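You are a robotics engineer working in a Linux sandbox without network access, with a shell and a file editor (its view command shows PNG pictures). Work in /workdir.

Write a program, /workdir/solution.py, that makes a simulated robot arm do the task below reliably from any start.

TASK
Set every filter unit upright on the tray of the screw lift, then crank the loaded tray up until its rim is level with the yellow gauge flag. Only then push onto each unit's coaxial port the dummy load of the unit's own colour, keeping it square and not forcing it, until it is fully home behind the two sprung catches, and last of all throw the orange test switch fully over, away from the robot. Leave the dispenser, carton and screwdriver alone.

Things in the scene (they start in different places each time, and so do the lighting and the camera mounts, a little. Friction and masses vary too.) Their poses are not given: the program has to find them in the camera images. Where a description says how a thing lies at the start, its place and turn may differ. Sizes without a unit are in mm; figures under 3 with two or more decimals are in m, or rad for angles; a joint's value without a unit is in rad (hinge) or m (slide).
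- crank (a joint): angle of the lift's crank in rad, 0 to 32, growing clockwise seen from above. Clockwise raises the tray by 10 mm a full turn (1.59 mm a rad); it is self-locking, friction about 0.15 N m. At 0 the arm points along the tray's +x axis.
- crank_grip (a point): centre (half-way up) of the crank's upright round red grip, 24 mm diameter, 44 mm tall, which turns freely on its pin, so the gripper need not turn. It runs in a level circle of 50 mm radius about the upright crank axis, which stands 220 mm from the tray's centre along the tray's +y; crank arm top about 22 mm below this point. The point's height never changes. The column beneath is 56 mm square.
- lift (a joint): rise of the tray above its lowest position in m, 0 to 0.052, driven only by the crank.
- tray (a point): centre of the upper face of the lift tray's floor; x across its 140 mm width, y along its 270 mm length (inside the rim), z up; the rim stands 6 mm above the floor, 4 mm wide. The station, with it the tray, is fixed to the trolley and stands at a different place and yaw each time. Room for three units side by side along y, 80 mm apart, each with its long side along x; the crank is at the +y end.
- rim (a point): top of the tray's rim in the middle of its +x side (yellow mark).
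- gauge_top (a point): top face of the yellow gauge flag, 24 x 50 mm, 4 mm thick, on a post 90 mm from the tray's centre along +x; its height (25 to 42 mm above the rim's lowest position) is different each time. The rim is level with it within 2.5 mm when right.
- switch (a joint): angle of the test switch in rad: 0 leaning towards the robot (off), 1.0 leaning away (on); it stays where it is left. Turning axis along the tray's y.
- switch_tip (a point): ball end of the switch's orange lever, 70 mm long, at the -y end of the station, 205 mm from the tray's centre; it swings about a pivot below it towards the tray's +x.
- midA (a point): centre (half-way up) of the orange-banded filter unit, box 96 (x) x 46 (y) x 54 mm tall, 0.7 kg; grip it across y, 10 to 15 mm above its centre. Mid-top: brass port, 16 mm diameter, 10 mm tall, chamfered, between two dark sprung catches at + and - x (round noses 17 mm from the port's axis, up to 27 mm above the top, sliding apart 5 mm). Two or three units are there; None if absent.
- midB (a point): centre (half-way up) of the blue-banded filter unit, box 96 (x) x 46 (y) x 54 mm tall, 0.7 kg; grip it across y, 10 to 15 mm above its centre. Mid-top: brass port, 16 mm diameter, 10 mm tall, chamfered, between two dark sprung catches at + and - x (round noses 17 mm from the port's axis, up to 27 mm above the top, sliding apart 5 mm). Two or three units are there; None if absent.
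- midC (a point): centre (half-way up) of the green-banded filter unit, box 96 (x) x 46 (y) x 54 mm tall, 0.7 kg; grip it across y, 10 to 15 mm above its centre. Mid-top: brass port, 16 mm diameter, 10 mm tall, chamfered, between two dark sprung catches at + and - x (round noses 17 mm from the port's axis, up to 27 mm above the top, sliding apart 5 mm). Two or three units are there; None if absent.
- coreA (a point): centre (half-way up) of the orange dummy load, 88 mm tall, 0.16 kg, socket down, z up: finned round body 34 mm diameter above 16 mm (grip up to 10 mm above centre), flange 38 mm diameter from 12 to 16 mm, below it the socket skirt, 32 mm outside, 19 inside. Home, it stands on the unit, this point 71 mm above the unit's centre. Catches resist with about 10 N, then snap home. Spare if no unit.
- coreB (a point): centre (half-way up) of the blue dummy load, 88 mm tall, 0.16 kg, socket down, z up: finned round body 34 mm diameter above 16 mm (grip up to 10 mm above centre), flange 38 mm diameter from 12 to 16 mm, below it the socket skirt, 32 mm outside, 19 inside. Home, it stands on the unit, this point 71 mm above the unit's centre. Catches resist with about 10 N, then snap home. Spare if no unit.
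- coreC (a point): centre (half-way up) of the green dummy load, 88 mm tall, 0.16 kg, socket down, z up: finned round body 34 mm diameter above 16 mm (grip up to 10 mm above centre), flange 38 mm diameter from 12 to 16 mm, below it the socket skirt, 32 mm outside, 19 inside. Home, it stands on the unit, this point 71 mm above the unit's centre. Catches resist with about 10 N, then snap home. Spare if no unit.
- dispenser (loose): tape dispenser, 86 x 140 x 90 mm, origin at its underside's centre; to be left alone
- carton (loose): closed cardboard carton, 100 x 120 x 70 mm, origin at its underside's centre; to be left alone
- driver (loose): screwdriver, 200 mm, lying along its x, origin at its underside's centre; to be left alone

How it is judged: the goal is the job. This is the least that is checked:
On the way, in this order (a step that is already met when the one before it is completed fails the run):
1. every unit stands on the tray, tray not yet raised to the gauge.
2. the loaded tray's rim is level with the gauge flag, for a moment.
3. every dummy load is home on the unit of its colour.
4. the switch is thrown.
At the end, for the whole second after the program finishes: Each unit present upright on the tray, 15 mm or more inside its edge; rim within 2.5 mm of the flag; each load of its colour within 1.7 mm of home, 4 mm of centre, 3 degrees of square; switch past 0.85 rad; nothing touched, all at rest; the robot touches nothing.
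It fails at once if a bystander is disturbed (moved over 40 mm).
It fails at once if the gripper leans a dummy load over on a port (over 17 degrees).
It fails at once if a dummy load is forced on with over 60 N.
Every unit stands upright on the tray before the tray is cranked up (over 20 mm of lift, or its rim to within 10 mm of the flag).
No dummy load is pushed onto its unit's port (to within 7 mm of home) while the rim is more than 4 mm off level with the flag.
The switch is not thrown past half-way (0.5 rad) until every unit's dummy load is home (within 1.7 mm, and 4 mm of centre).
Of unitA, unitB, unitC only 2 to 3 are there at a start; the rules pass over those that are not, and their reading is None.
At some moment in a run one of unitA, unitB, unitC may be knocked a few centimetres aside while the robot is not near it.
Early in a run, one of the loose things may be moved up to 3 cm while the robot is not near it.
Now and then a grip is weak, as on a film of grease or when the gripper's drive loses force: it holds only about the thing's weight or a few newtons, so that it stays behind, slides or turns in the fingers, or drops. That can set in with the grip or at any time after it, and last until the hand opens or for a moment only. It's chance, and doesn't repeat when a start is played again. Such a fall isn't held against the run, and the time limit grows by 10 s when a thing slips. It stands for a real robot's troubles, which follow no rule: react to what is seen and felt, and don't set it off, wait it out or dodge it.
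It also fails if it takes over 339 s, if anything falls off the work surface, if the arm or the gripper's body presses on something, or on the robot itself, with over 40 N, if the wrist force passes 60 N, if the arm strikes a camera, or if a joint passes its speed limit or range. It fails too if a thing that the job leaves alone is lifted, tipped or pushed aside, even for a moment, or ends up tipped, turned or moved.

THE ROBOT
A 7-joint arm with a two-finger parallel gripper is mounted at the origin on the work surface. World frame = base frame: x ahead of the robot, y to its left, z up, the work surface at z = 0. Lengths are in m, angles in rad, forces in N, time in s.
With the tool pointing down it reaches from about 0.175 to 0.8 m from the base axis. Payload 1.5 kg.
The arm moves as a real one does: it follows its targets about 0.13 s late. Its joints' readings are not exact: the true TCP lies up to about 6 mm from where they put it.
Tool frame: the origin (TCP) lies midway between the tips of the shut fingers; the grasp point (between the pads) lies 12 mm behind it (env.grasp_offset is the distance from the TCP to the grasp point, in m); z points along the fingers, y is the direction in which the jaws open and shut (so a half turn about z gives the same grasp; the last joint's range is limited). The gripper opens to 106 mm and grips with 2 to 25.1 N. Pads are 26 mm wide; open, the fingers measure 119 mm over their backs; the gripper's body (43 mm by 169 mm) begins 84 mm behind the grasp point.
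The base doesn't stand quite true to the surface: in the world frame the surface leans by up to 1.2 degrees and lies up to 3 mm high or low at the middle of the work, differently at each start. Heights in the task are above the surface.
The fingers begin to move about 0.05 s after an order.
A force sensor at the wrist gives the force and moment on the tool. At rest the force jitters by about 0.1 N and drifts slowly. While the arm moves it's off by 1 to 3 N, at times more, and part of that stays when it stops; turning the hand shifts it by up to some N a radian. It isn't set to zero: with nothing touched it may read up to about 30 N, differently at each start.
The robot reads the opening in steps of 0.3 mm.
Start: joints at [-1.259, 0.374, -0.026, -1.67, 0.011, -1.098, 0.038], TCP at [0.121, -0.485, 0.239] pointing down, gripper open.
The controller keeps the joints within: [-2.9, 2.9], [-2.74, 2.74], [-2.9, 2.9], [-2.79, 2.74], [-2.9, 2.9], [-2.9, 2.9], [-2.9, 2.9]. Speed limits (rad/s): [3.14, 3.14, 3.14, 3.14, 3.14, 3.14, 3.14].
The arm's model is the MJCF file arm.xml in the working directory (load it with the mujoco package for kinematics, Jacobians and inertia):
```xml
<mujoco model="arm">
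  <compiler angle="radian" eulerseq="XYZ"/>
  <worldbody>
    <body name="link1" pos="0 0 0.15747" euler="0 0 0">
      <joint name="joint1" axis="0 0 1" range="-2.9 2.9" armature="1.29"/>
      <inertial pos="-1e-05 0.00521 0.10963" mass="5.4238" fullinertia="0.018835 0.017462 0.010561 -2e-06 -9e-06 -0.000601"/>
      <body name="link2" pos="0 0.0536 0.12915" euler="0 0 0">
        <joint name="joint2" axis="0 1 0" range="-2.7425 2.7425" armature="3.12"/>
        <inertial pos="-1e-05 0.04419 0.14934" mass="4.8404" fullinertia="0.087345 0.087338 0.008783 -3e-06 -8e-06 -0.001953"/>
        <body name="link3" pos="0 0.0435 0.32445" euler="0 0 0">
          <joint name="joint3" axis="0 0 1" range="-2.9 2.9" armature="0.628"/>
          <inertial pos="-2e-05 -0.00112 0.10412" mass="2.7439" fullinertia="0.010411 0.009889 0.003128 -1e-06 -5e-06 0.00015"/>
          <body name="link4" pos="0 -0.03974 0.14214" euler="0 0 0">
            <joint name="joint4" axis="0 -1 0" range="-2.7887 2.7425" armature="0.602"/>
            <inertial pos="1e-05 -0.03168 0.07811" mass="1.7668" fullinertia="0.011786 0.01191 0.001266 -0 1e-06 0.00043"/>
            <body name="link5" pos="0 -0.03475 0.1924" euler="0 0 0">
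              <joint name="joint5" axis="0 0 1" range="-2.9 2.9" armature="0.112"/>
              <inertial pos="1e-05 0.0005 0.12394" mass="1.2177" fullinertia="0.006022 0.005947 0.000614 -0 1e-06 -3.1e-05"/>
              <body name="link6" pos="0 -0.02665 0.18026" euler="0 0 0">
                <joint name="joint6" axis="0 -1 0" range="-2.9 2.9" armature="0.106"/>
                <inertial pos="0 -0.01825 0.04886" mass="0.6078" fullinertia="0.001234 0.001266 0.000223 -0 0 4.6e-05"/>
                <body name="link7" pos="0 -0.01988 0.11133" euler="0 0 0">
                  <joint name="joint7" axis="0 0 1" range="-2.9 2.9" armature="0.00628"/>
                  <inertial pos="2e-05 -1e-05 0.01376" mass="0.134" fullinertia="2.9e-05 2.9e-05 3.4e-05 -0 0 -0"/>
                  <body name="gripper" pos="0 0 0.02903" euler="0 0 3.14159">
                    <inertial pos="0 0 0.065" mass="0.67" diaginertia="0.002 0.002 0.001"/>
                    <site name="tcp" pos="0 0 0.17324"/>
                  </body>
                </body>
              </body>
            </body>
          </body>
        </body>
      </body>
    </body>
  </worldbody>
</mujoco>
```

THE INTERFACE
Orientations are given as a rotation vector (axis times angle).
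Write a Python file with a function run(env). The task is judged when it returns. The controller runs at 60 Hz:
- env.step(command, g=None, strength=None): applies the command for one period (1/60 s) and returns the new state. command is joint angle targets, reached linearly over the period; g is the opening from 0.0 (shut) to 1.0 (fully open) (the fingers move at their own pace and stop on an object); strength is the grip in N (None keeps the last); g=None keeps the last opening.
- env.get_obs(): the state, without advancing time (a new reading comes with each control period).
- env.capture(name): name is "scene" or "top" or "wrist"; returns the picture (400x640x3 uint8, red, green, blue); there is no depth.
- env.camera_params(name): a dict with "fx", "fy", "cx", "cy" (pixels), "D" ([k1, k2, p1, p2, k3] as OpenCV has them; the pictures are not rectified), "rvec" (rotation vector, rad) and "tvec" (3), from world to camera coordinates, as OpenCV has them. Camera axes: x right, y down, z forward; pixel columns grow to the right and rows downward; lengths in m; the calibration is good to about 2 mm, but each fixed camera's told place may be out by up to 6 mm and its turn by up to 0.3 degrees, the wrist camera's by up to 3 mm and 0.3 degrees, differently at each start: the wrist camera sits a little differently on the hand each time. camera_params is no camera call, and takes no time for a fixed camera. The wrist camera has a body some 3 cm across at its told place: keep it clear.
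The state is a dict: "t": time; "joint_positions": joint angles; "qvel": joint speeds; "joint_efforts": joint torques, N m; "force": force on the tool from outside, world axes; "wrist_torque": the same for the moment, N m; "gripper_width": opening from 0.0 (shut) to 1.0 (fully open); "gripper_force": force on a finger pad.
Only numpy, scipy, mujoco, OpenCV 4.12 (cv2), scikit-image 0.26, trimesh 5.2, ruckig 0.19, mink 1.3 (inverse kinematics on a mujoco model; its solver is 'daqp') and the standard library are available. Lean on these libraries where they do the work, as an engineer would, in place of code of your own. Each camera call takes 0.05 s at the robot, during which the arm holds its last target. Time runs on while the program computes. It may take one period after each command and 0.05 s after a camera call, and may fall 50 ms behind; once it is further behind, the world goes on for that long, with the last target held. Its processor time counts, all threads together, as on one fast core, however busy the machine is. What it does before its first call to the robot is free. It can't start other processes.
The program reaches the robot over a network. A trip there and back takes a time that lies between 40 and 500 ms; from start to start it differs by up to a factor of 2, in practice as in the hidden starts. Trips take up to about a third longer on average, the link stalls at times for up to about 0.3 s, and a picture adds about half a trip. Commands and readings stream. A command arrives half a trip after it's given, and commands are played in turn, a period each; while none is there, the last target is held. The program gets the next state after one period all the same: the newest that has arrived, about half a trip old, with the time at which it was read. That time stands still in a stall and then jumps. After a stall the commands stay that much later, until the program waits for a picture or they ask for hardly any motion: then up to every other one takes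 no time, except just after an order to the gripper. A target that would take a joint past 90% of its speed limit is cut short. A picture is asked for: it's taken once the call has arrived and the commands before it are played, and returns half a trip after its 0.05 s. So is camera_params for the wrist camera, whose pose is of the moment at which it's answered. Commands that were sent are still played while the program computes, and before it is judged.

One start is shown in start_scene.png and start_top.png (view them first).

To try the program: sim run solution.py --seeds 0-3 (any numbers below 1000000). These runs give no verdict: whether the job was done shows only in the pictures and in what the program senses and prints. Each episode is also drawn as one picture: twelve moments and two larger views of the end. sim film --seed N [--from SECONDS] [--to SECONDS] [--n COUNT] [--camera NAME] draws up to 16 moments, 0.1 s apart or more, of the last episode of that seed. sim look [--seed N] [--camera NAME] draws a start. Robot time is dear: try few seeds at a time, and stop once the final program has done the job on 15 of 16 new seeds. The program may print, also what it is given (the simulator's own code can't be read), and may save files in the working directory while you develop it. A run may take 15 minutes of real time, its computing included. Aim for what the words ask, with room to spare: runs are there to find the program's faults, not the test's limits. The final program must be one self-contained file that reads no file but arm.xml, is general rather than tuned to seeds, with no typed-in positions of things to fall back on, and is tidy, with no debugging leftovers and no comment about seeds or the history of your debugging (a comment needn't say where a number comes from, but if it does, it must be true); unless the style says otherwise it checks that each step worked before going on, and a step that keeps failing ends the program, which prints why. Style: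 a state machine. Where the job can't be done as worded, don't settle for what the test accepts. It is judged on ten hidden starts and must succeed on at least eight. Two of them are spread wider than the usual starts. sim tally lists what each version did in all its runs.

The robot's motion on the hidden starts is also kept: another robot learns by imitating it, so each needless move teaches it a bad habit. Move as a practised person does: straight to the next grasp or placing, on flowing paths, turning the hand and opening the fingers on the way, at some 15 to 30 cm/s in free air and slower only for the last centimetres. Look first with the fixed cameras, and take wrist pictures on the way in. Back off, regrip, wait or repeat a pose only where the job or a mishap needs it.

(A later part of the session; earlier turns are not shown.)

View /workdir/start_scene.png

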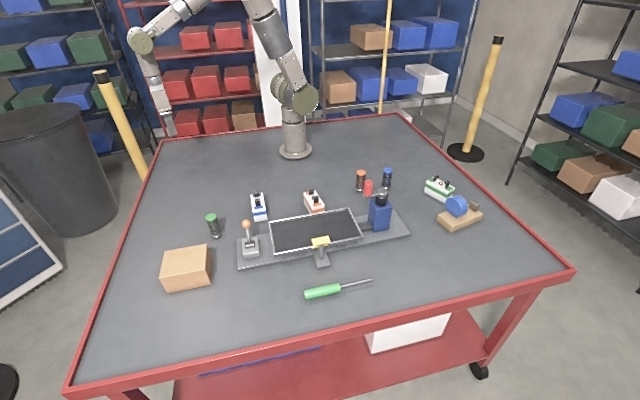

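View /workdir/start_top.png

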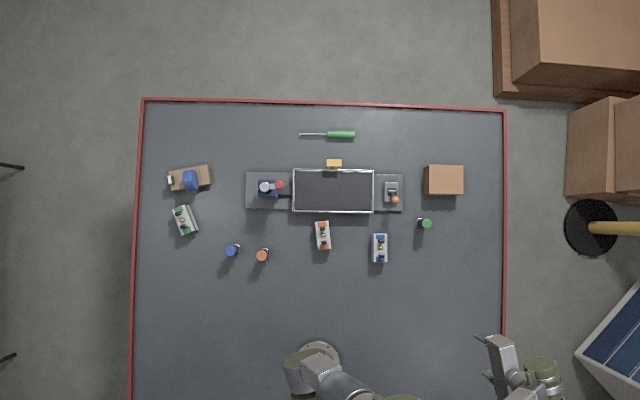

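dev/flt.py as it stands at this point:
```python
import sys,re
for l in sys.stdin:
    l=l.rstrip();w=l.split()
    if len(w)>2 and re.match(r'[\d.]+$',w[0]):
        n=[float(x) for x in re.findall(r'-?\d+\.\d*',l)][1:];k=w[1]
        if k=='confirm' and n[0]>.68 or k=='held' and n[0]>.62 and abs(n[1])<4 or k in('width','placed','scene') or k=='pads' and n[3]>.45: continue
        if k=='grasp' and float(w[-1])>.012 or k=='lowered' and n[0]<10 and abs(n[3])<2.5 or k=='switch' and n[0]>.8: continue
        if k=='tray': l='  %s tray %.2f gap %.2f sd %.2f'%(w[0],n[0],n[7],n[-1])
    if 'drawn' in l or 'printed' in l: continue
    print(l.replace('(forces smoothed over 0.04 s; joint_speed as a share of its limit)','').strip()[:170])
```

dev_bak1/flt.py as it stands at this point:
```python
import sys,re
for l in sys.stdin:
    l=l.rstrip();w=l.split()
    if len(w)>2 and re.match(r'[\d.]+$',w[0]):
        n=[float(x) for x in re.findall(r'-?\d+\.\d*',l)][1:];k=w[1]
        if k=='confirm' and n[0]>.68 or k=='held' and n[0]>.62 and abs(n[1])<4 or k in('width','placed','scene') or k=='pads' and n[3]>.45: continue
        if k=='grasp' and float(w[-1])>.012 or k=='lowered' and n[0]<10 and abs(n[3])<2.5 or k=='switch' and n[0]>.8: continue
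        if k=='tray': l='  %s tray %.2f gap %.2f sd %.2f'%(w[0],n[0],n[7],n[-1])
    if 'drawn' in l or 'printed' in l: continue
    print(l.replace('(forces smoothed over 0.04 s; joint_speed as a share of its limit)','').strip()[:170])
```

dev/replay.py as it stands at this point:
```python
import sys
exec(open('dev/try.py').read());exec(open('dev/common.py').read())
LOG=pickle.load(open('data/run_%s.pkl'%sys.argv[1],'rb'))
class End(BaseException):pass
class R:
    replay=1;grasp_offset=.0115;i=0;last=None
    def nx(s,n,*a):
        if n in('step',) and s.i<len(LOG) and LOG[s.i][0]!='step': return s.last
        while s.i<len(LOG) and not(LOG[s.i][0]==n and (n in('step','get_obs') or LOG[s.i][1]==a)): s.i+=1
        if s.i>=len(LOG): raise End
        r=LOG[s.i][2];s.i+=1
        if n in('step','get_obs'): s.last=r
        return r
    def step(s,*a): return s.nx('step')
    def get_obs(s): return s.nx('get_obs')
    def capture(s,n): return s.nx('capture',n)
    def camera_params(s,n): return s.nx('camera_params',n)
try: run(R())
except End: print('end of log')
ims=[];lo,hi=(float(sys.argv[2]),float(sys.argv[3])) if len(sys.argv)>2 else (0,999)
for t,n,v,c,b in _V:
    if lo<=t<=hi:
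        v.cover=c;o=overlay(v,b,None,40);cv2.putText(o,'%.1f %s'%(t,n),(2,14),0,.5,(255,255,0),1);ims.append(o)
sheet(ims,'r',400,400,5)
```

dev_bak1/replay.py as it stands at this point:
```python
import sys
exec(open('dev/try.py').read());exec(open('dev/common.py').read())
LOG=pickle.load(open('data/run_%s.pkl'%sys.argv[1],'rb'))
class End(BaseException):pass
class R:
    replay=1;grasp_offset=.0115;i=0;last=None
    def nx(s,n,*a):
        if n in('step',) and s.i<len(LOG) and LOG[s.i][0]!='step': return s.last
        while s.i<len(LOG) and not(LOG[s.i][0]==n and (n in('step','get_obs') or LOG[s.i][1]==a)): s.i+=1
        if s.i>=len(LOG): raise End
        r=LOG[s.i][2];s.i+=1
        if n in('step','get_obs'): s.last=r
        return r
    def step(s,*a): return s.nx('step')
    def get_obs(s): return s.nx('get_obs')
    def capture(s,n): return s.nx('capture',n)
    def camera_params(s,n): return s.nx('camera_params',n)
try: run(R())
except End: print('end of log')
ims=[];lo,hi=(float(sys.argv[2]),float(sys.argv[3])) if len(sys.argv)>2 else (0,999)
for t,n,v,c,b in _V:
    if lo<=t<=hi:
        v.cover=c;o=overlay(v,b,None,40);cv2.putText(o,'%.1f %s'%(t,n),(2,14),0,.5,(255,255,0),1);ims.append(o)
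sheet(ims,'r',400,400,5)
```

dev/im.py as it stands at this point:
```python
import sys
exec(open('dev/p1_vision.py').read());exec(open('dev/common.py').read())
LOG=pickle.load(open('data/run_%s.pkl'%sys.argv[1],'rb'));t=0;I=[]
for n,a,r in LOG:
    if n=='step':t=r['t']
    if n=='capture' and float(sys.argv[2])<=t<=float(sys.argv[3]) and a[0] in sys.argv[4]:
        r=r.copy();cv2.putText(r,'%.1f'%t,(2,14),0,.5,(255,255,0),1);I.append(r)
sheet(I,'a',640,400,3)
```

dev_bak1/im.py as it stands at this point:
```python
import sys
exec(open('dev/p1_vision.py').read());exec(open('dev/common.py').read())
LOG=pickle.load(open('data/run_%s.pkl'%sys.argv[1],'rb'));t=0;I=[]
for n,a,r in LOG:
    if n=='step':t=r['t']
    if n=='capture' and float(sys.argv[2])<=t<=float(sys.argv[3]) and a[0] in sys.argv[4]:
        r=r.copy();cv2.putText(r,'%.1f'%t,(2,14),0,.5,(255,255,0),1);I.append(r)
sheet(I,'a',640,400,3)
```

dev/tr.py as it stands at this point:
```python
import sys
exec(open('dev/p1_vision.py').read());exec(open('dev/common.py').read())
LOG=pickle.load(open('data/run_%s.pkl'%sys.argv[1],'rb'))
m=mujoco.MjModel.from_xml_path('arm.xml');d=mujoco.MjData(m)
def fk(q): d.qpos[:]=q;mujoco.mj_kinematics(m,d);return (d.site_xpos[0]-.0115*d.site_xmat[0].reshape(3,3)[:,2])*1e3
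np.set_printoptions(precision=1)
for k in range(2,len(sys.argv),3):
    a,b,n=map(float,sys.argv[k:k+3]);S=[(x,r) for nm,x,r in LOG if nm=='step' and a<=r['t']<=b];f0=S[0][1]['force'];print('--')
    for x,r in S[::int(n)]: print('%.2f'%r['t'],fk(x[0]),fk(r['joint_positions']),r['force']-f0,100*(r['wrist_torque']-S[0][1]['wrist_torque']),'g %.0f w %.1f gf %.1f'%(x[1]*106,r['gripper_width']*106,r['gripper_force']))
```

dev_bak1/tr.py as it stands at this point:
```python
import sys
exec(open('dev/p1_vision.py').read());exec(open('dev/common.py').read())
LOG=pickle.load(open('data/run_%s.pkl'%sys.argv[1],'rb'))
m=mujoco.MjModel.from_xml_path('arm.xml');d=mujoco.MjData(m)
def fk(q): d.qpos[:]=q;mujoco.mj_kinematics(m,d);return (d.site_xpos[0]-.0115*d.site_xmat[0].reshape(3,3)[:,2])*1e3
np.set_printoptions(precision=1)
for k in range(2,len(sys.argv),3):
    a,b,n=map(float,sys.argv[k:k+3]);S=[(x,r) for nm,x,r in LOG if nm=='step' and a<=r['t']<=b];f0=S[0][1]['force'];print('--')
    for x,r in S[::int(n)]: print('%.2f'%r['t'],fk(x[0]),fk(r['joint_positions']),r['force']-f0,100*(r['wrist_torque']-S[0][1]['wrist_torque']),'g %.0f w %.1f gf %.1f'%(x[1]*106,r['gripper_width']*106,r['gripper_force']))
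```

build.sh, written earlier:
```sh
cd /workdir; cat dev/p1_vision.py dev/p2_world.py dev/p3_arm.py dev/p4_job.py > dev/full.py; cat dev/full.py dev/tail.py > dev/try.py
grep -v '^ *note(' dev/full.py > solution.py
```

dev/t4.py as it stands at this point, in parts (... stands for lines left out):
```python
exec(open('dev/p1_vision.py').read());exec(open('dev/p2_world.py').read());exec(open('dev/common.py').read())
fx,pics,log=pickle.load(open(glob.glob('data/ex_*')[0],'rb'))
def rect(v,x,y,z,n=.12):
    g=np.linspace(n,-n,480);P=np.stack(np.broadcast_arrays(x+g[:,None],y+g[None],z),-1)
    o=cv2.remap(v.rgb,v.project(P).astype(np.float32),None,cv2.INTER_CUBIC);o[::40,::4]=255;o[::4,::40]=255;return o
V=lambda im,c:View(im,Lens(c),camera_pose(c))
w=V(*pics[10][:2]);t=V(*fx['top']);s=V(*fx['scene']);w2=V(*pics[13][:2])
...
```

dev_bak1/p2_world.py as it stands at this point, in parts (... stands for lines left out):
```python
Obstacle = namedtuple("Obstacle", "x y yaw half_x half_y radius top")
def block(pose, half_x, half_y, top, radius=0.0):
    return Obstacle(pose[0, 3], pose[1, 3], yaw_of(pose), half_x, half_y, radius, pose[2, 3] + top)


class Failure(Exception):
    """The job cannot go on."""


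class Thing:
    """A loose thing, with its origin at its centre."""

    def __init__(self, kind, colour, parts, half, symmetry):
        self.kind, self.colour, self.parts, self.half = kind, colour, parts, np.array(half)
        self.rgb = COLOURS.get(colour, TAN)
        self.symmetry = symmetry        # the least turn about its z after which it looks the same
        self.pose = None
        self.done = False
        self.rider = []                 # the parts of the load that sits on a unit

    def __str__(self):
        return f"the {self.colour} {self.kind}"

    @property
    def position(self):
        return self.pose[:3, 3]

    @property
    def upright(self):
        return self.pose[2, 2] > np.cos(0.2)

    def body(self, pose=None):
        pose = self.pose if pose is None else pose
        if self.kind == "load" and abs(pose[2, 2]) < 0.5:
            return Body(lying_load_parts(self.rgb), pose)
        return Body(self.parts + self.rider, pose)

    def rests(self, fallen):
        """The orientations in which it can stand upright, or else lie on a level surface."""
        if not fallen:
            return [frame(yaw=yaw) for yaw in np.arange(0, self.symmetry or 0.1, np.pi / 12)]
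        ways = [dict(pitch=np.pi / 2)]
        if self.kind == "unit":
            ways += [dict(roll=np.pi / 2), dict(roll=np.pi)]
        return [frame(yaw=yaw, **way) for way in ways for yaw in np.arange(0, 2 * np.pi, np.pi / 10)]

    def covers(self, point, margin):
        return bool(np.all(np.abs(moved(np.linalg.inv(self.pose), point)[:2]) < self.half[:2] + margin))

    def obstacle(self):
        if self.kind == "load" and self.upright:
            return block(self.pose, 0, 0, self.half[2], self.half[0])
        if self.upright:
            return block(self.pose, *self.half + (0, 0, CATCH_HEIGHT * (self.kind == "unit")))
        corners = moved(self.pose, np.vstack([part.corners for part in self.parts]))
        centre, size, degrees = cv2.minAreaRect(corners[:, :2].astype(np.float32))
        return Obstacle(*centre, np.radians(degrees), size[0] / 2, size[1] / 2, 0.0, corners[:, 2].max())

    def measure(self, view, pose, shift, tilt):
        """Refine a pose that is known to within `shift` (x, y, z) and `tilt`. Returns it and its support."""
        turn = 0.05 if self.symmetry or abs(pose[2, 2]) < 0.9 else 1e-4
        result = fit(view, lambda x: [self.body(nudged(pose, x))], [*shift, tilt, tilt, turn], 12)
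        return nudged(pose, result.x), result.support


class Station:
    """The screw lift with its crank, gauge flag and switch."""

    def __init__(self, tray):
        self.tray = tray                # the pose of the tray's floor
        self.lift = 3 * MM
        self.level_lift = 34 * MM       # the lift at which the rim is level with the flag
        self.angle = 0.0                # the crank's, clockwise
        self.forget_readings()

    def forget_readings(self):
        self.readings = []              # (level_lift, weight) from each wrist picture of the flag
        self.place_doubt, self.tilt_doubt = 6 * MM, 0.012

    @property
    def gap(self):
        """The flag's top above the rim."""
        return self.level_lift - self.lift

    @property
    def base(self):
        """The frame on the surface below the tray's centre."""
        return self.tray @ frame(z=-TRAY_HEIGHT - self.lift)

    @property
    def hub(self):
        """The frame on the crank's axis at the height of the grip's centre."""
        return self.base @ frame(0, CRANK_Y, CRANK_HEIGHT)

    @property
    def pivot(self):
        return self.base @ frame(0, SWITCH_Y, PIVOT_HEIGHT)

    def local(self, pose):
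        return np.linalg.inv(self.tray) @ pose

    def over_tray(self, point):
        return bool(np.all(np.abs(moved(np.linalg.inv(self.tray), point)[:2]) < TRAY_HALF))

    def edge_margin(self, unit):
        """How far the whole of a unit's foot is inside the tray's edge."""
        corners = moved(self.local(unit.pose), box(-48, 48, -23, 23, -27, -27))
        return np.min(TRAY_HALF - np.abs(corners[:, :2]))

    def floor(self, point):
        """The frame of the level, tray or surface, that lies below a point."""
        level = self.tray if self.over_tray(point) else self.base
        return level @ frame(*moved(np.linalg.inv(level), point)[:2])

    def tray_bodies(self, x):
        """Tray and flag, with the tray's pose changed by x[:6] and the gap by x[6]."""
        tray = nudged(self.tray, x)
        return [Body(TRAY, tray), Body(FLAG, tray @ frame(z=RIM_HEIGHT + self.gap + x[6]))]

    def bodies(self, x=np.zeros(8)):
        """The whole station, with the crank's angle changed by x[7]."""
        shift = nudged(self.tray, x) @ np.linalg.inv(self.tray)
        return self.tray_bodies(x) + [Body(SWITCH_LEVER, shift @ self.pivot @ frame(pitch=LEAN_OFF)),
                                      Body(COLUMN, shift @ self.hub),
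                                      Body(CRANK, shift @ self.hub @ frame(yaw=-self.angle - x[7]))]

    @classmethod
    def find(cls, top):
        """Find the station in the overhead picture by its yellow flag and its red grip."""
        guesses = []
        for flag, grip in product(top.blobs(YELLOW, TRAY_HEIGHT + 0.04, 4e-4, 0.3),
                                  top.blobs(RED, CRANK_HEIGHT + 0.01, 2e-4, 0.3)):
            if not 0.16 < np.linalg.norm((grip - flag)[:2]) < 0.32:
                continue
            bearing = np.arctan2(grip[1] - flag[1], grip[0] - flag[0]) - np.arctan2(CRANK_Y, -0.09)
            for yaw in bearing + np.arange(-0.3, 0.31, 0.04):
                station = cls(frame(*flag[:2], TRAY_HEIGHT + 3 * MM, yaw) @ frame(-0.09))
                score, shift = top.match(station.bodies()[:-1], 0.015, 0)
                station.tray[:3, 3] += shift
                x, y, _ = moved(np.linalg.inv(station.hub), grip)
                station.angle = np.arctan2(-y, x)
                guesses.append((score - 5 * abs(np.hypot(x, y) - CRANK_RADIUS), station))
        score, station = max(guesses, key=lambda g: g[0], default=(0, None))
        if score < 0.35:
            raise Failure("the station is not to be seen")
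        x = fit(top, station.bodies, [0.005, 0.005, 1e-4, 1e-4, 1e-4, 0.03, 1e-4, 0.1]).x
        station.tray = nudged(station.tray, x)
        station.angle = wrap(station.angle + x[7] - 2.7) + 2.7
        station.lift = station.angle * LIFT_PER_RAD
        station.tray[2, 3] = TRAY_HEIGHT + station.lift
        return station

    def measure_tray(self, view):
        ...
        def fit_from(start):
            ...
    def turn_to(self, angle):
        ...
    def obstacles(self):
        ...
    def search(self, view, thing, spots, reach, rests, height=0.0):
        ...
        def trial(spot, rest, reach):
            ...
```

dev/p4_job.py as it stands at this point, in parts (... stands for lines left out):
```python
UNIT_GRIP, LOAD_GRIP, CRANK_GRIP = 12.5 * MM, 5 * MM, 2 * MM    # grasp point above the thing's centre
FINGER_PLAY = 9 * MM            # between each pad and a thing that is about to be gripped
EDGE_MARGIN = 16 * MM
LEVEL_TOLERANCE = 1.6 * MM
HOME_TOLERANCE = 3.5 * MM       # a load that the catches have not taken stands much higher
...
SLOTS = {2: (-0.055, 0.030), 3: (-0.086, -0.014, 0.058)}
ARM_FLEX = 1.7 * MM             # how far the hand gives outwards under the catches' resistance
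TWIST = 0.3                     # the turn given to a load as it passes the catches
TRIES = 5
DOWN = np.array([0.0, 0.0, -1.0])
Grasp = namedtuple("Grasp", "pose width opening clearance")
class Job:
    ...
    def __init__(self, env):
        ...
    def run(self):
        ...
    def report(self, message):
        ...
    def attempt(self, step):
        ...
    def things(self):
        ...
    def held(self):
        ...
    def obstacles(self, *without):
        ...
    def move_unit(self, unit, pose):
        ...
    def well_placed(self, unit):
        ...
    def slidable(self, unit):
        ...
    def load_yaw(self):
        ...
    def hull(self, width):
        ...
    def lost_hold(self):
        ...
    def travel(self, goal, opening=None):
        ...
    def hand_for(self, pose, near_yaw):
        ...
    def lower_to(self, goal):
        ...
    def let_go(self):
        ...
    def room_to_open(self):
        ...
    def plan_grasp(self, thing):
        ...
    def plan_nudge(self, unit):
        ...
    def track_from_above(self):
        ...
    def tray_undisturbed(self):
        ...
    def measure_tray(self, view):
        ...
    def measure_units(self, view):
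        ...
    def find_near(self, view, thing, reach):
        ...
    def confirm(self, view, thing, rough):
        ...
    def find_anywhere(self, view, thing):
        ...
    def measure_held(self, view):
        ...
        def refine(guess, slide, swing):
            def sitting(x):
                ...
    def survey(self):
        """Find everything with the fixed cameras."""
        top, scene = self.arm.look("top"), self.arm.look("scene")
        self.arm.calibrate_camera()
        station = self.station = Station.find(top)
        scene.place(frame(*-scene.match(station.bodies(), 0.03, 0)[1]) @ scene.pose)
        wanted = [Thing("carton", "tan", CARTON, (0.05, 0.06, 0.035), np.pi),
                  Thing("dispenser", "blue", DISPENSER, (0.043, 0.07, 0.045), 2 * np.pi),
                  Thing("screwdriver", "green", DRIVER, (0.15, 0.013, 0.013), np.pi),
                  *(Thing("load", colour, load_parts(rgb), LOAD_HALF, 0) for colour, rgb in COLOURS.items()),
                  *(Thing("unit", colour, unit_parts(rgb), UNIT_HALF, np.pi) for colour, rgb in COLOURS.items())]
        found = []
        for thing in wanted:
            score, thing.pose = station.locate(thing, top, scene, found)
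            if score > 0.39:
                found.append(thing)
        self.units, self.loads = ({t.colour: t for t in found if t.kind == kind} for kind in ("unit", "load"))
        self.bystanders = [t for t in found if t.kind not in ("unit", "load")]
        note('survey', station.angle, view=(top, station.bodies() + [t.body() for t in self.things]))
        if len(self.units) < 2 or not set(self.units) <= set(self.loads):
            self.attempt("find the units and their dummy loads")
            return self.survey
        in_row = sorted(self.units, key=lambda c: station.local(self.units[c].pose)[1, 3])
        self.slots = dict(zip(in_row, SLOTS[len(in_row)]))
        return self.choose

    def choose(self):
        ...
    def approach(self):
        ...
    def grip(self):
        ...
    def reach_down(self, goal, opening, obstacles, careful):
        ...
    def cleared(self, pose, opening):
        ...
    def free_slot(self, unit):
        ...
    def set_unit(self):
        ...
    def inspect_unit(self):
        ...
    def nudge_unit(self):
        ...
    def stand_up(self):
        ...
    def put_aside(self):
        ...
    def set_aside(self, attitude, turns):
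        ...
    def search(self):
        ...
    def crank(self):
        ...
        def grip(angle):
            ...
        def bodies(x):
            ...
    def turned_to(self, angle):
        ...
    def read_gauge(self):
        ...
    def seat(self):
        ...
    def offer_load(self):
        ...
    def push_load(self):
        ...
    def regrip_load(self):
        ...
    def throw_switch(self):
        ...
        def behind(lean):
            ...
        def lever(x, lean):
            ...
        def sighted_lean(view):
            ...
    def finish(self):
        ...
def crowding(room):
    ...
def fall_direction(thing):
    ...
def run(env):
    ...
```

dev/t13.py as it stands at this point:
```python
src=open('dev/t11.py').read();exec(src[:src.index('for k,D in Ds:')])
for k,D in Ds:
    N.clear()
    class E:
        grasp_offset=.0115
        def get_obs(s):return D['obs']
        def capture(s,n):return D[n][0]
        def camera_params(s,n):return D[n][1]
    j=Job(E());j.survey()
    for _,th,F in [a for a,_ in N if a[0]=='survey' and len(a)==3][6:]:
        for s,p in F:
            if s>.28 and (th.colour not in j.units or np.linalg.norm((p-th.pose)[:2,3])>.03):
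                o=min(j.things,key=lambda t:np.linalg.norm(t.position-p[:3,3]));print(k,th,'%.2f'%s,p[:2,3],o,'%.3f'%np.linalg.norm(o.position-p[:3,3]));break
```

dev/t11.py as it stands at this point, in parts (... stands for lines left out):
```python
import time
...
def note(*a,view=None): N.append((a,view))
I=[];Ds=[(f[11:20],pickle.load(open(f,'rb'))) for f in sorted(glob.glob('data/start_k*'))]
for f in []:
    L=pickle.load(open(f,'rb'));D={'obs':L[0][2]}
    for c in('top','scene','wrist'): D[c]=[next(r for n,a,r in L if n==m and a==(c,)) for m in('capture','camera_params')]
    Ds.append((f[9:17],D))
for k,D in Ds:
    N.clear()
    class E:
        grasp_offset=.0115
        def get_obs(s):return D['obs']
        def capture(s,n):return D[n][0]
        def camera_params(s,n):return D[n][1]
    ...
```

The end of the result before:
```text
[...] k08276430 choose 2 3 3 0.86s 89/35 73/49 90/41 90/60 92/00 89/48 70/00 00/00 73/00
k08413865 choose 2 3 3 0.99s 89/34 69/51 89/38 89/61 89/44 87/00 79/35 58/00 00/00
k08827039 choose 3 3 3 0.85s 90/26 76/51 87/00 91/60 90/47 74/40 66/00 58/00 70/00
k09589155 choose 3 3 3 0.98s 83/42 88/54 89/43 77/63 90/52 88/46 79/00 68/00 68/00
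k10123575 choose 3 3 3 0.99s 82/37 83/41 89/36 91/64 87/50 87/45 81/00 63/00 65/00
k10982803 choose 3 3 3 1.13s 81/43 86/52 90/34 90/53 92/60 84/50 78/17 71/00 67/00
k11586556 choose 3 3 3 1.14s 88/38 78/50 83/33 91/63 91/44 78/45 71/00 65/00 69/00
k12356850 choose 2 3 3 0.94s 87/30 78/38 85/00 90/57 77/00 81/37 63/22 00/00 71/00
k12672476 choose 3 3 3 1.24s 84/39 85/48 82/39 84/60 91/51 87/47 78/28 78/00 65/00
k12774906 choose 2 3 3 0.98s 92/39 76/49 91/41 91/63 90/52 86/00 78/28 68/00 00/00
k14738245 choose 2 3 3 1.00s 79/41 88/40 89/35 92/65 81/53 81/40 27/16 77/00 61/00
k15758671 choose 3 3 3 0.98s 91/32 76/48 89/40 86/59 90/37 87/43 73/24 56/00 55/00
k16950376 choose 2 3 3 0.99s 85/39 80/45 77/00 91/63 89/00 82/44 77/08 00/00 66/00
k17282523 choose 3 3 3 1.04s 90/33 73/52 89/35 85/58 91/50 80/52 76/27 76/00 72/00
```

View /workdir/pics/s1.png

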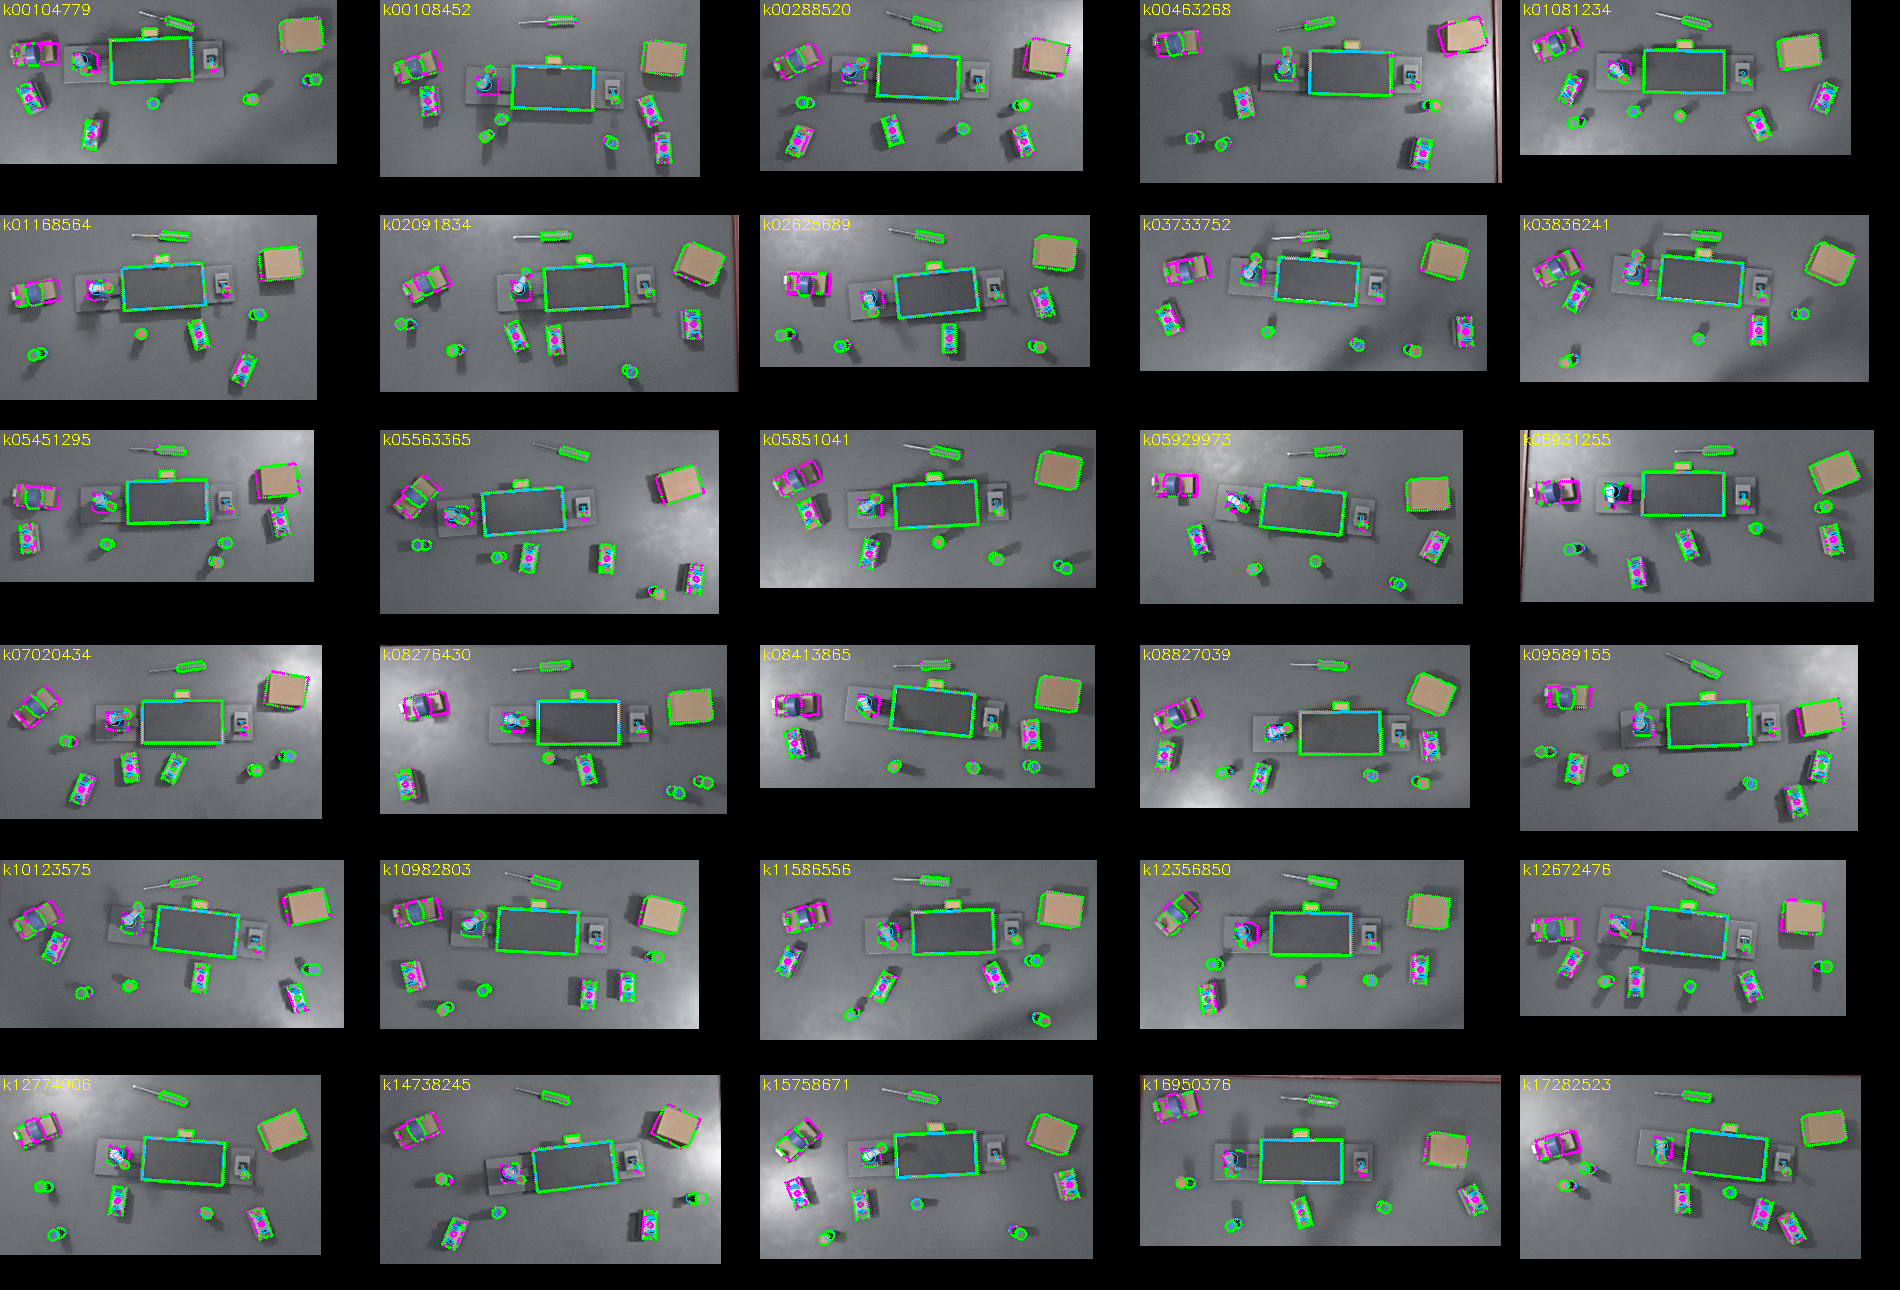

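```bash
cd /workdir && cat > dev/e20.py <<'EOF'
exec(open('dev/ed.py').read())
rep('p2_world.py','    def find(cls, top):','        x = fit(top, station.bodies','''    def guesses(cls, view, top):
        """(score in the overhead picture, station) for the yellow flags and red grips that a view suggests."""
        for flag, grip in product(view.blobs(YELLOW, TRAY_HEIGHT + 0.04, 4e-4, spread=0.3),
                                  view.blobs(RED, CRANK_HEIGHT + 0.01, 2e-4, spread=0.3)):
            if not (0.16 < np.linalg.norm((grip - flag)[:2]) < 0.32 and np.linalg.norm(flag) < 1.0):
                continue
            bearing = np.arctan2(grip[1] - flag[1], grip[0] - flag[0]) - np.arctan2(CRANK_Y, -0.09)
            for yaw in bearing + np.arange(-0.3, 0.31, 0.04):
                station = cls(frame(*flag[:2], TRAY_HEIGHT + 3 * MM, yaw) @ frame(-0.09))
                score, shift = top.match(station.bodies()[:-1], 0.015 if view is top else 0.04, 0)
                station.tray[:3, 3] += shift
                x, y, _ = moved(np.linalg.inv(station.hub), grip)
                station.angle = np.arctan2(-y, x)
                yield score - 5 * abs(np.hypot(x, y) - CRANK_RADIUS), station

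    @classmethod
    def find(cls, top, scene):
        """Find the station in the overhead picture, with hints from the oblique one if glare hides its marks."""
        for view in (top, scene):
            score, station = max(cls.guesses(view, top), key=lambda g: g[0], default=(0, None))
            if score > 0.35:
                break
        else:
            raise Failure("the station is not to be seen")
''')
sub('p4_job.py',("Station.find(top)","Station.find(top, scene)"))
EOF
python dev/e20.py; sh dev/build.sh; cat > dev/t14.py <<'EOF'
src=open('dev/t11.py').read();exec(src[:src.index('for k,D in Ds:')])
for k,D in Ds:
    class E:
        grasp_offset=.0115
        def get_obs(s):return D['obs']
        def camera_params(s,n):return D[n][1]
        def capture(s,n):return D[n][0]
    a=Arm(E());t,s=a.look('top'),a.look('scene')
    A,B=[max(Station.guesses(v,t),key=lambda g:g[0],default=(0,None)) for v in(t,s)]
    print('%.2f %.2f'%(A[0],B[0]),B[1] and '%.0fmm %.2f'%(np.linalg.norm((A[1].tray-B[1].tray)[:3,3])*1e3,wrap(A[1].angle-B[1].angle)),end=' | ')
EOF
python dev/t14.py; echo; sim run dev/try.py --seeds 103-107 | python dev/flt.py
```

```text
0.52 0.14 479mm -2.54 | 0.60 0.58 0mm -0.04 | 0.61 0.08 347mm -1.26 | 0.57 0.56 0mm 0.01 | 0.47 0.49 0mm 0.22 | 0.47 0.45 0mm 0.18 | 0.59 0.51 0mm 0.07 | 0.54 0.49 1mm 0.50 | 0.57 0.22 506mm 0.78 | 0.62 0.22 416mm 1.03 | 0.53 0.54 0mm 0.33 | 0.53 0.52 0mm 0.24 | 0.52 0.48 0mm 0.18 | 0.42 0.40 0mm 0.34 | 0.47 0.45 0mm 0.02 | 0.53 -0.10 460mm 3.10 | 0.51 0.00 None | 0.50 0.07 428mm -3.11 | 0.55 -0.01 1202mm -0.27 | 0.59 0.53 0mm -0.22 | 0.62 0.54 0mm 0.10 | 0.59 0.51 0mm 0.11 | 0.58 0.58 0mm 1.15 | 0.56 0.44 0mm 0.88 | 0.49 0.48 0mm 0.81 | 0.47 0.49 0mm 0.08 | 0.55 0.54 0mm 0.30 | 0.55 0.56 0mm 0.05 | 0.57 0.00 None | 0.56 0.54 0mm 0.14 | 
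seed 103: ran (82.1 s, 2.17 s of it while the program computed)
peaks : {'wrist_N': 11.8, 'joint_speed': 0.58}
7.4 tray 0.94 gap 28.37 sd 0.48
9.1 press 8.192 3.622
15.2 tray 1.00 gap 28.56 sd 0.43
16.4 press 4.868 2.625
24.4 held 0.617 [   -1.65     0.01   -14.62 -3141.56    -2.11    -2.66]
24.4 confirm the green unit 0.486 [2.   1.06 3.  ] [  2.31 -13.28  27.62 -12.34   0.38  -0.04]
24.4 tray 0.96 gap 26.70 sd 0.87
25.6 press 10.028 4.007
27.4 strayed the blue unit 0.388 [  9.54 -27.47  -0.  ]
27.4 s: the blue unit seems to have been knocked aside
27.4 strayed the green unit 0.357 [  4.58 -10.02  -0.  ]
27.4 s: the green unit seems to have been knocked aside
29.3 grasp [ 0.63 -0.04  0.09  1.64  0.   -0.01] 0.010699483
35.5 tray 0.99 gap 28.63 sd 0.37
36.5 press 5.485 6.429
39.4 crank 0.635 -0.022 [-0.02 -0.07 -0.94]
46.7 cranked True 28.395
53.4 tray 0.99 gap 0.65 sd 0.42
53.4 s: the flag stands +0.2 mm above the rim
55.9 press 8.216 2.005
56.3 pushed [-1.28  0.28 -1.98] proud -2.619
56.3 s: the blue load stands -2.6 mm above home
65.3 press 3.132 0.979
65.7 pushed [-1.15  0.46 -3.05] proud -3.158
65.7 s: the green load stands -3.2 mm above home
74.5 press 8.238 2.480
74.8 pushed [-0.58  0.2  -1.48] proud -1.610
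74.8 s: the orange load stands -1.6 mm above home
79.3 press 6.646 8.718
80.5 lever 1.000 0.449
80.5 s: done; the switch is over and the units stand 18 mm or more inside the tray's edge
log 03115144
seed 104: ran (61.12 s, 1.73 s of it while the program computed)
peaks : {'wrist_N': 11.55, 'joint_speed': 0.51}
7.4 tray 1.00 gap 34.33 sd 0.34
8.6 press 4.625 3.995
14.8 tray 0.99 gap 34.09 sd 0.38
15.9 press 4.403 3.477
18.1 crank 0.872 0.056 [-0.61  0.15 -2.09]
26.2 cranked True 34.126
30.0 strayed the orange unit 0.684 [17.12 -6.46  0.  ]
30.0 s: the orange unit seems to have been knocked aside
33.0 tray 1.00 gap 0.26 sd 0.49
33.0 s: the flag stands +0.1 mm above the rim
35.5 press 6.699 1.518
35.8 pushed [-0.72  0.51 -2.49] proud -2.507
35.8 s: the orange load stands -2.5 mm above home
36.0 nudge [ 0.68 -0.06  0.11 -0.09  0.1   0.01] [ 0.65 -0.05  0.11 -0.09  0.1   0.01] 21.142048
36.0 s: pushing the orange unit back from 3 mm inside the tray's edge
40.5 press 3.850 0.724
53.4 press 9.018 3.042
53.7 pushed [-0.12 -0.12 -0.87] proud -0.984
53.7 s: the green load stands -1.0 mm above home
58.4 press 6.343 8.173
59.5 lever 1.000 0.466
59.5 s: done; the switch is over and the units stand 19 mm or more inside the tray's edge
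log 02591335
seed 105: ran (83.03 s, 2.68 s of it while the program computed)
peaks : {'wrist_N': 12.02, 'joint_speed': 0.51}
8.7 tray 0.99 gap 39.69 sd 0.43
9.8 press 3.636 4.895
17.1 tray 0.99 gap 40.31 sd 0.36
18.2 press 3.694 4.482
25.7 tray 1.00 gap 39.93 sd 0.59
26.9 press 4.436 5.396
29.1 crank 0.737 0.004 [ 0.79  0.43 -0.34]
38.6 cranked True 40.003
42.3 strayed the blue unit 0.585 [-23.41  20.17   0.  ]
42.3 s: the blue unit seems to have been knocked aside
45.0 tray 0.93 gap 0.46 sd 0.48
45.0 s: the flag stands +0.1 mm above the rim
47.7 press 5.514 1.035
48.1 pushed [-1.75  0.53 -3.01] proud -3.346
48.1 s: the green load stands -3.3 mm above home
50.0 nudge [ 0.48 -0.1   0.12  0.01 -0.09 -0.01] [ 0.51 -0.1   0.12  0.01 -0.09 -0.01] 18.772915
50.0 s: pushing the blue unit back from -1 mm inside the tray's edge
54.8 press 1.786 0.380
57.0 confirm the green unit 0.633 [-1.61 -0.09  0.14] [   -1.09   -13.93    25.82 -3125.55    -0.15    -0.04]
65.7 press 7.714 1.716
66.1 pushed [-1.29 -0.01 -2.27] proud -1.968
66.1 s: the blue load stands -2.0 mm above home
75.0 press 9.005 2.444
75.4 pushed [-1.02 -1.06 -1.52] proud -2.197
75.4 s: the orange load stands -2.2 mm above home
80.2 press 6.717 9.989
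81.4 lever 1.000 0.442
81.4 s: done; the switch is over and the units stand 18 mm or more inside the tray's edge
log 05587397
seed 106: ran (71.37 s, 6.52 s of it while the program computed)
peaks : {'wrist_N': 16.84, 'joint_speed': 0.58}
0.0 pads [0.48 0.23 0.23] 0.319
8.3 tray 0.99 gap 26.51 sd 0.35
9.4 press 4.424 4.868
13.7 confirm the green unit 0.652 [10.69 -0.33  6.69] [-124.28  622.41  -19.32 2654.87   -1.8    -0.71]
18.6 tray 0.99 gap 26.45 sd 0.44
19.8 press 3.701 5.327
22.2 crank 0.765 -0.010 [ 0.57  1.28 -1.98]
28.9 cranked True 26.504
35.7 confirm the green unit 0.621 [ 1.36 -0.76  0.55] [    2.08    28.99    27.83 -3140.08    -0.29    -0.5 ]
35.7 tray 1.00 gap 0.69 sd 0.44
35.7 s: the flag stands +0.2 mm above the rim
38.2 press 8.361 2.540
38.6 pushed [-1.21  0.44 -1.43] proud -1.714
38.6 s: the blue load stands -1.7 mm above home
43.9 held 0.425 [  -0.4    -0.36   -4.18 1578.98    2.53    0.38]
43.9 confirm the green unit 0.678 [ 1.18  1.35 -0.24] [    2.85    31.18    27.43 -3141.16     0.23    -0.09]
46.4 press 9.234 3.114
46.7 held 0.480 [  -0.65   -0.33   -4.55 1579.06    1.41    2.12]
46.7 pushed [-1.37 -0.   -0.82] proud -1.165
46.7 s: the green load stands -1.2 mm above home
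49.0 strayed the blue unit 0.757 [14.08  8.73 -0.  ]
49.0 s: the blue unit seems to have been knocked aside
51.2 s: looking for the blue unit
52.7 anywhere the blue unit 0.398 [ 0.63 -0.18  0.1  -0.12 -0.02  0.01]
56.7 anywhere the blue unit 0.420 [ 0.73 -0.05  0.03  0.12 -0.02  0.01]
56.7 s: looking for the blue unit
58.2 anywhere the blue unit 0.000 False
59.8 anywhere the blue unit 0.420 [ 0.73 -0.06  0.03  0.12 -0.02  0.01]
59.8 s: looking for the blue unit
61.4 anywhere the blue unit 0.000 False
63.0 anywhere the blue unit 0.419 [ 0.73 -0.06  0.03  0.12 -0.02  0.01]
63.0 s: looking for the blue unit
64.4 anywhere the blue unit 0.000 False
66.0 anywhere the blue unit 0.419 [ 0.73 -0.06  0.03  0.12 -0.02  0.01]
66.0 s: looking for the blue unit
67.4 anywhere the blue unit 0.000 False
69.0 anywhere the blue unit 0.420 [ 0.73 -0.06  0.03  0.12 -0.02  0.01]
Stopped: could not find the blue unit in 5 tries.
log 01282244
seed 107: ran (53.31 s, 1.53 s of it while the program computed)
peaks : {'wrist_N': 11.96, 'joint_speed': 0.48}
8.1 tray 0.91 gap 32.60 sd 0.43
9.3 press 3.722 5.471
15.2 tray 0.99 gap 32.35 sd 0.36
16.3 press 4.204 3.925
18.6 crank 0.653 0.016 [-0.32  1.46 -4.92]
26.7 cranked True 32.436
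33.0 tray 1.00 gap 0.20 sd 0.44
33.0 s: the flag stands +0.1 mm above the rim
35.6 press 8.693 2.384
35.9 pushed [-1.38  0.44 -1.59] proud -1.239
35.9 s: the blue load stands -1.2 mm above home
45.5 press 7.408 1.902
45.8 held 0.587 [  -1.44   -0.06   -5.51 1511.81    7.92    8.56]
45.8 pushed [-0.87  0.16 -2.09] proud -2.440
45.8 s: the green load stands -2.4 mm above home
50.6 press 6.778 9.078
51.7 lever 1.000 0.458
51.7 s: done; the switch is over and the units stand 18 mm or more inside the tray's edge
log 00833808
5 run
```

```bash
cd /workdir && python dev/replay.py 01282244 43 57 | sed -n '/ 46.7/,/56.7/p' | cut -c1-170; python dev/im.py 01282244 48 57 wrist,top,scene
```

View /workdir/pics/a.png

```text
 46.7 held 0.480 [  -0.65   -0.33   -4.55 1579.06    1.41    2.12]
 46.7 pushed [-1.37 -0.   -0.82] proud -1.165
 46.7 s: the green load stands -1.2 mm above home
 49.0 scene the blue unit 0.757 [14.08  8.73 -0.  ] [-5.32  4.64 -0.  ]
 49.0 strayed the blue unit 0.757 [14.08  8.73 -0.  ]
 49.0 s: the blue unit seems to have been knocked aside
 49.0 scene the green unit 0.725 [-1.84 -2.74  0.  ] [-5.32  4.64 -0.  ]
 51.2 s: looking for the blue unit
 52.7 anywhere the blue unit 0.398 [ 0.63 -0.18  0.1  -0.12 -0.02  0.01]
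 56.7 anywhere the blue unit 0.420 [ 0.73 -0.05  0.03  0.12 -0.02  0.01]
```

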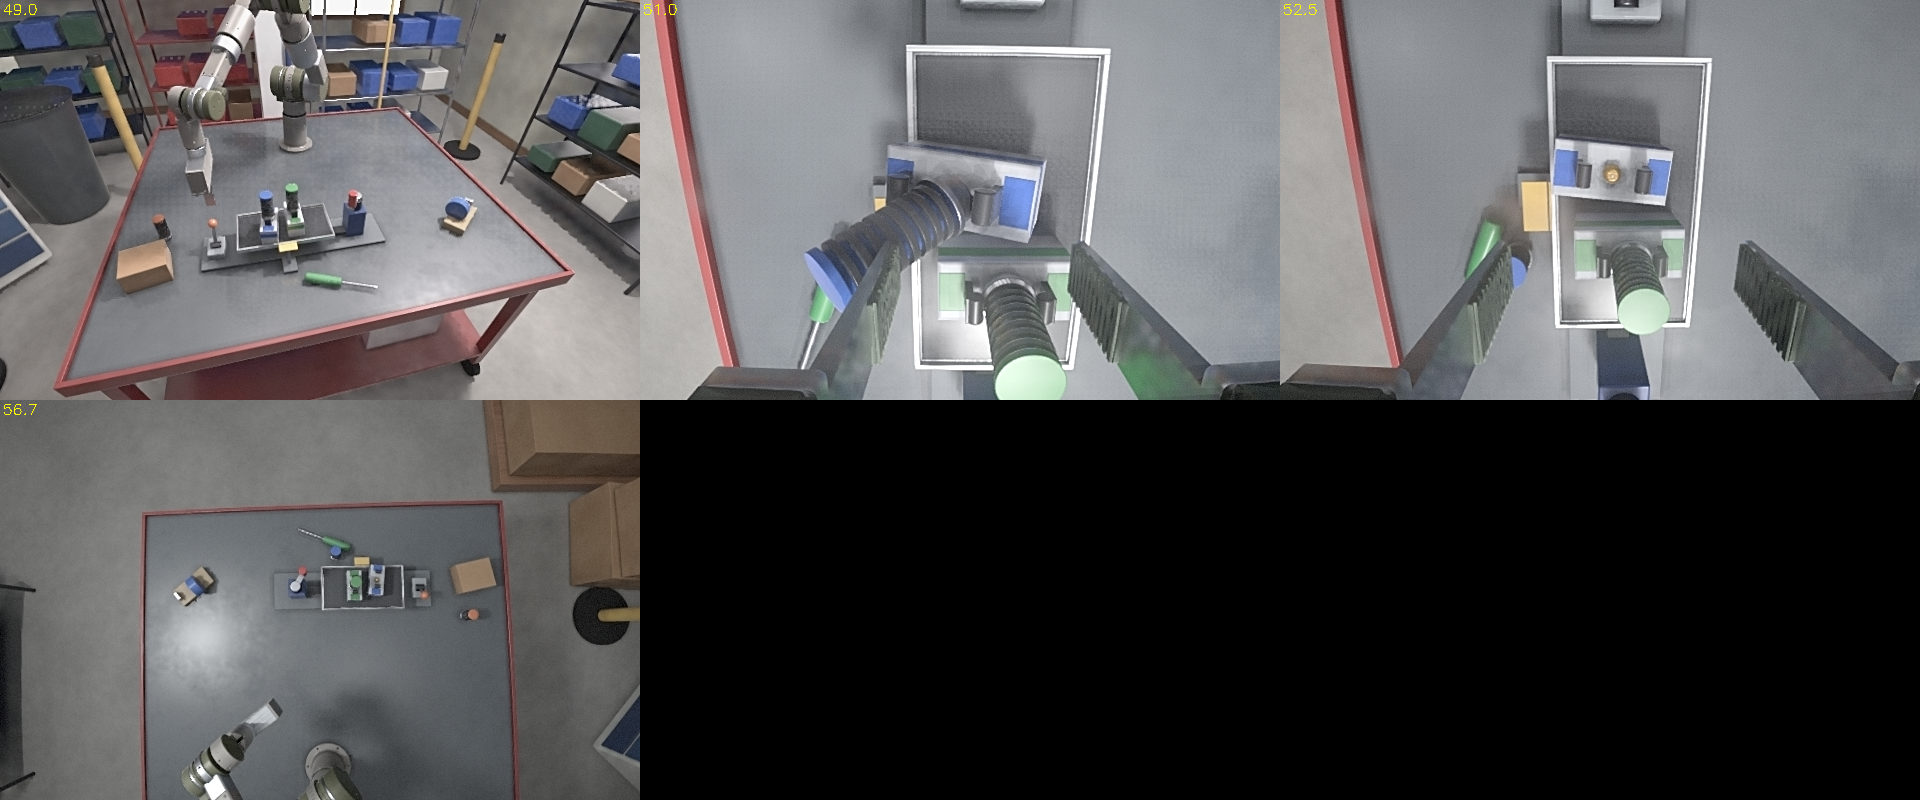

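```bash
cd /workdir && python dev/tr.py 01282244 46.5 51.5 8; sim film --seed 106 --from 47.4 --to 51.6 --n 16 --camera scene | tail -1
```

```text
--
46.51 [ 616.4 -110.1  178.2] [ 616.8 -110.6  178.2] [0. 0. 0.] [0. 0. 0.] g 0 w 33.5 gf 25.0
47.21 [ 616.4 -110.1  179.1] [ 616.3 -109.9  177.9] [ 3.  -0.7 -7.6] [-23.2 -55.8   3.7] g 45 w 44.3 gf 0.0
47.34 [ 616.4 -110.1  189.2] [ 615.7 -109.8  177.1] [ 2.7 -1.6 -8.3] [-24.3 -55.3   5.5] g 45 w 44.6 gf 0.0
47.48 [ 616.4 -110.1  212.4] [ 614.9 -109.6  180.9] [ 2.9 -1.2 -8.6] [-22.5 -53.9   4.6] g 45 w 45.0 gf 0.0
47.61 [ 614.9 -110.9  238.6] [ 615.8 -109.7  198.5] [ 3.2 -1.4 -8. ] [-23.7 -55.4   4.6] g 45 w 45.0 gf 0.0
47.74 [ 602.7 -117.6  257.7] [ 616.2 -109.8  223.8] [ 3.4 -1.1 -7.7] [-23.5 -55.2   5.6] g 0 w 45.0 gf 0.0
47.88 [ 578.  -133.9  263.1] [ 611.1 -112.   247.4] [ 3.4 -1.  -7.7] [-20.8 -59.    4.6] g 0 w 44.6 gf 0.0
48.01 [ 552.  -156.8  263.2] [ 593.8 -123.1  261.5] [ 4.7 -1.3 -7.3] [-20.3 -57.1   5.5] g 0 w 22.3 gf 0.0
48.14 [ 532.5 -182.4  261.8] [ 567.6 -143.1  264.9] [ 1.9 -2.5 -7.7] [-21.7 -54.2   4.4] g 0 w 1.9 gf 0.0
48.27 [ 519.9 -210.3  250. ] [ 544.4 -167.5  265.4] [ 2.4  0.1 -8.3] [-22.9 -52.6   4.4] g 0 w 0.3 gf 0.0
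48.41 [ 514.1 -240.5  226. ] [ 528.3 -194.3  260.6] [ 3.1 -2.1 -8.1] [-23.3 -53.8   3.9] g 0 w 0.3 gf 0.0
48.54 [ 515.3 -272.9  199.6] [ 518.9 -223.1  244.3] [ 3.3 -1.  -7.9] [-21.8 -54.3   4.1] g 0 w 0.3 gf 0.0
48.67 [ 523.1 -306.8  173.1] [ 515.  -253.6  218.2] [ 1.6 -1.6 -9.3] [-23.3 -53.3   3.3] g 0 w 0.3 gf 0.0
48.81 [ 533.  -333.   150.2] [ 518.5 -286.7  191.3] [ 3.4 -0.7 -7.1] [-21.8 -54.7   2.5] g 0 w 0.3 gf 0.0
48.94 [ 537.9 -343.8  140.1] [ 526.7 -318.5  164.8] [ 3.4 -1.7 -6.9] [-26.9 -58.5   2.4] g 0 w 0.3 gf 0.0
49.26 [ 538.4 -344.7  139.3] [ 537.8 -344.1  140.8] [ 3.3 -1.6 -8.2] [-23.4 -59.7   1.3] g 0 w 0.3 gf 0.0
49.39 [ 536.5 -340.1  143.2] [ 538.5 -344.5  140.7] [ 3.5 -1.3 -8.5] [-23.7 -57.7   1.9] g 0 w 0.3 gf 0.0
49.52 [ 529.9 -320.5  160.1] [ 538.2 -343.8  140.9] [ 4.6 -2.1 -8.3] [-27.3 -63.5   2. ] g 0 w 0.3 gf 0.0
49.66 [ 523.1 -288.5  185.6] [ 532.9 -333.   149. ] [ 3.  -2.3 -8.3] [-29.  -58.2   3. ] g 0 w 0.3 gf 0.0
49.79 [ 523.4 -256.5  209.2] [ 527.  -307.4  171.6] [ 3.  -1.1 -9. ] [-25.4 -57.4   3.1] g 80 w 0.3 gf 0.0
49.92 [ 532.  -228.9  220.8] [ 524.4 -274.9  198.1] [ 3.5 -0.5 -7.9] [-22.2 -56.2   2.6] g 80 w 15.8 gf 0.0
50.06 [ 549.  -205.8  222.1] [ 528.7 -245.1  217.6] [ 2.7  0.1 -9.1] [-21.6 -54.9   3.2] g 80 w 44.6 gf 0.0
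50.19 [ 574.4 -187.1  222.1] [ 538.9 -218.7  223.1] [ 3.1  0.2 -8.6] [-21.  -55.6   2.9] g 80 w 73.5 gf 0.0
50.33 [ 604.9 -173.9  222.1] [ 559.2 -197.7  225. ] [ 4.7 -0.4 -8.8] [-21.1 -55.9   1.1] g 80 w 79.7 gf 0.0
50.46 [ 626.7 -167.8  221.6] [ 585.9 -181.6  224.8] [ 2.7 -0.1 -7.3] [-18.9 -35.9   5.8] g 80 w 80.0 gf 0.8
50.59 [ 633.1 -166.3  214.8] [ 611.6 -171.7  225.9] [-0.7 -0.2  1.9] [-21.3  11.7   4.3] g 80 w 80.0 gf 4.5
50.73 [ 633.2 -166.3  205. ] [ 629.6 -168.6  224.5] [0.5 0.1 4.7] [ -9.6 -42.5   5.5] g 80 w 80.0 gf 5.2
50.86 [ 633.2 -166.3  202.1] [ 634.7 -167.4  218.2] [0.5 0.9 6.3] [  7.6 -63.1   9.4] g 80 w 80.0 gf 6.1
50.99 [ 633.2 -166.3  202.1] [ 637.  -166.7  213.3] [0.9 1.1 7.3] [ 27.  -83.7  13.4] g 80 w 80.0 gf 6.6
51.43 [ 633.2 -166.3  203.5] [ 638.  -163.5  211.8] [1.4 3.1 6.5] [ 61.9 -77.1  23.2] g 80 w 80.0 gf 6.2
picture: /workdir/pics/part_3_106.png
```

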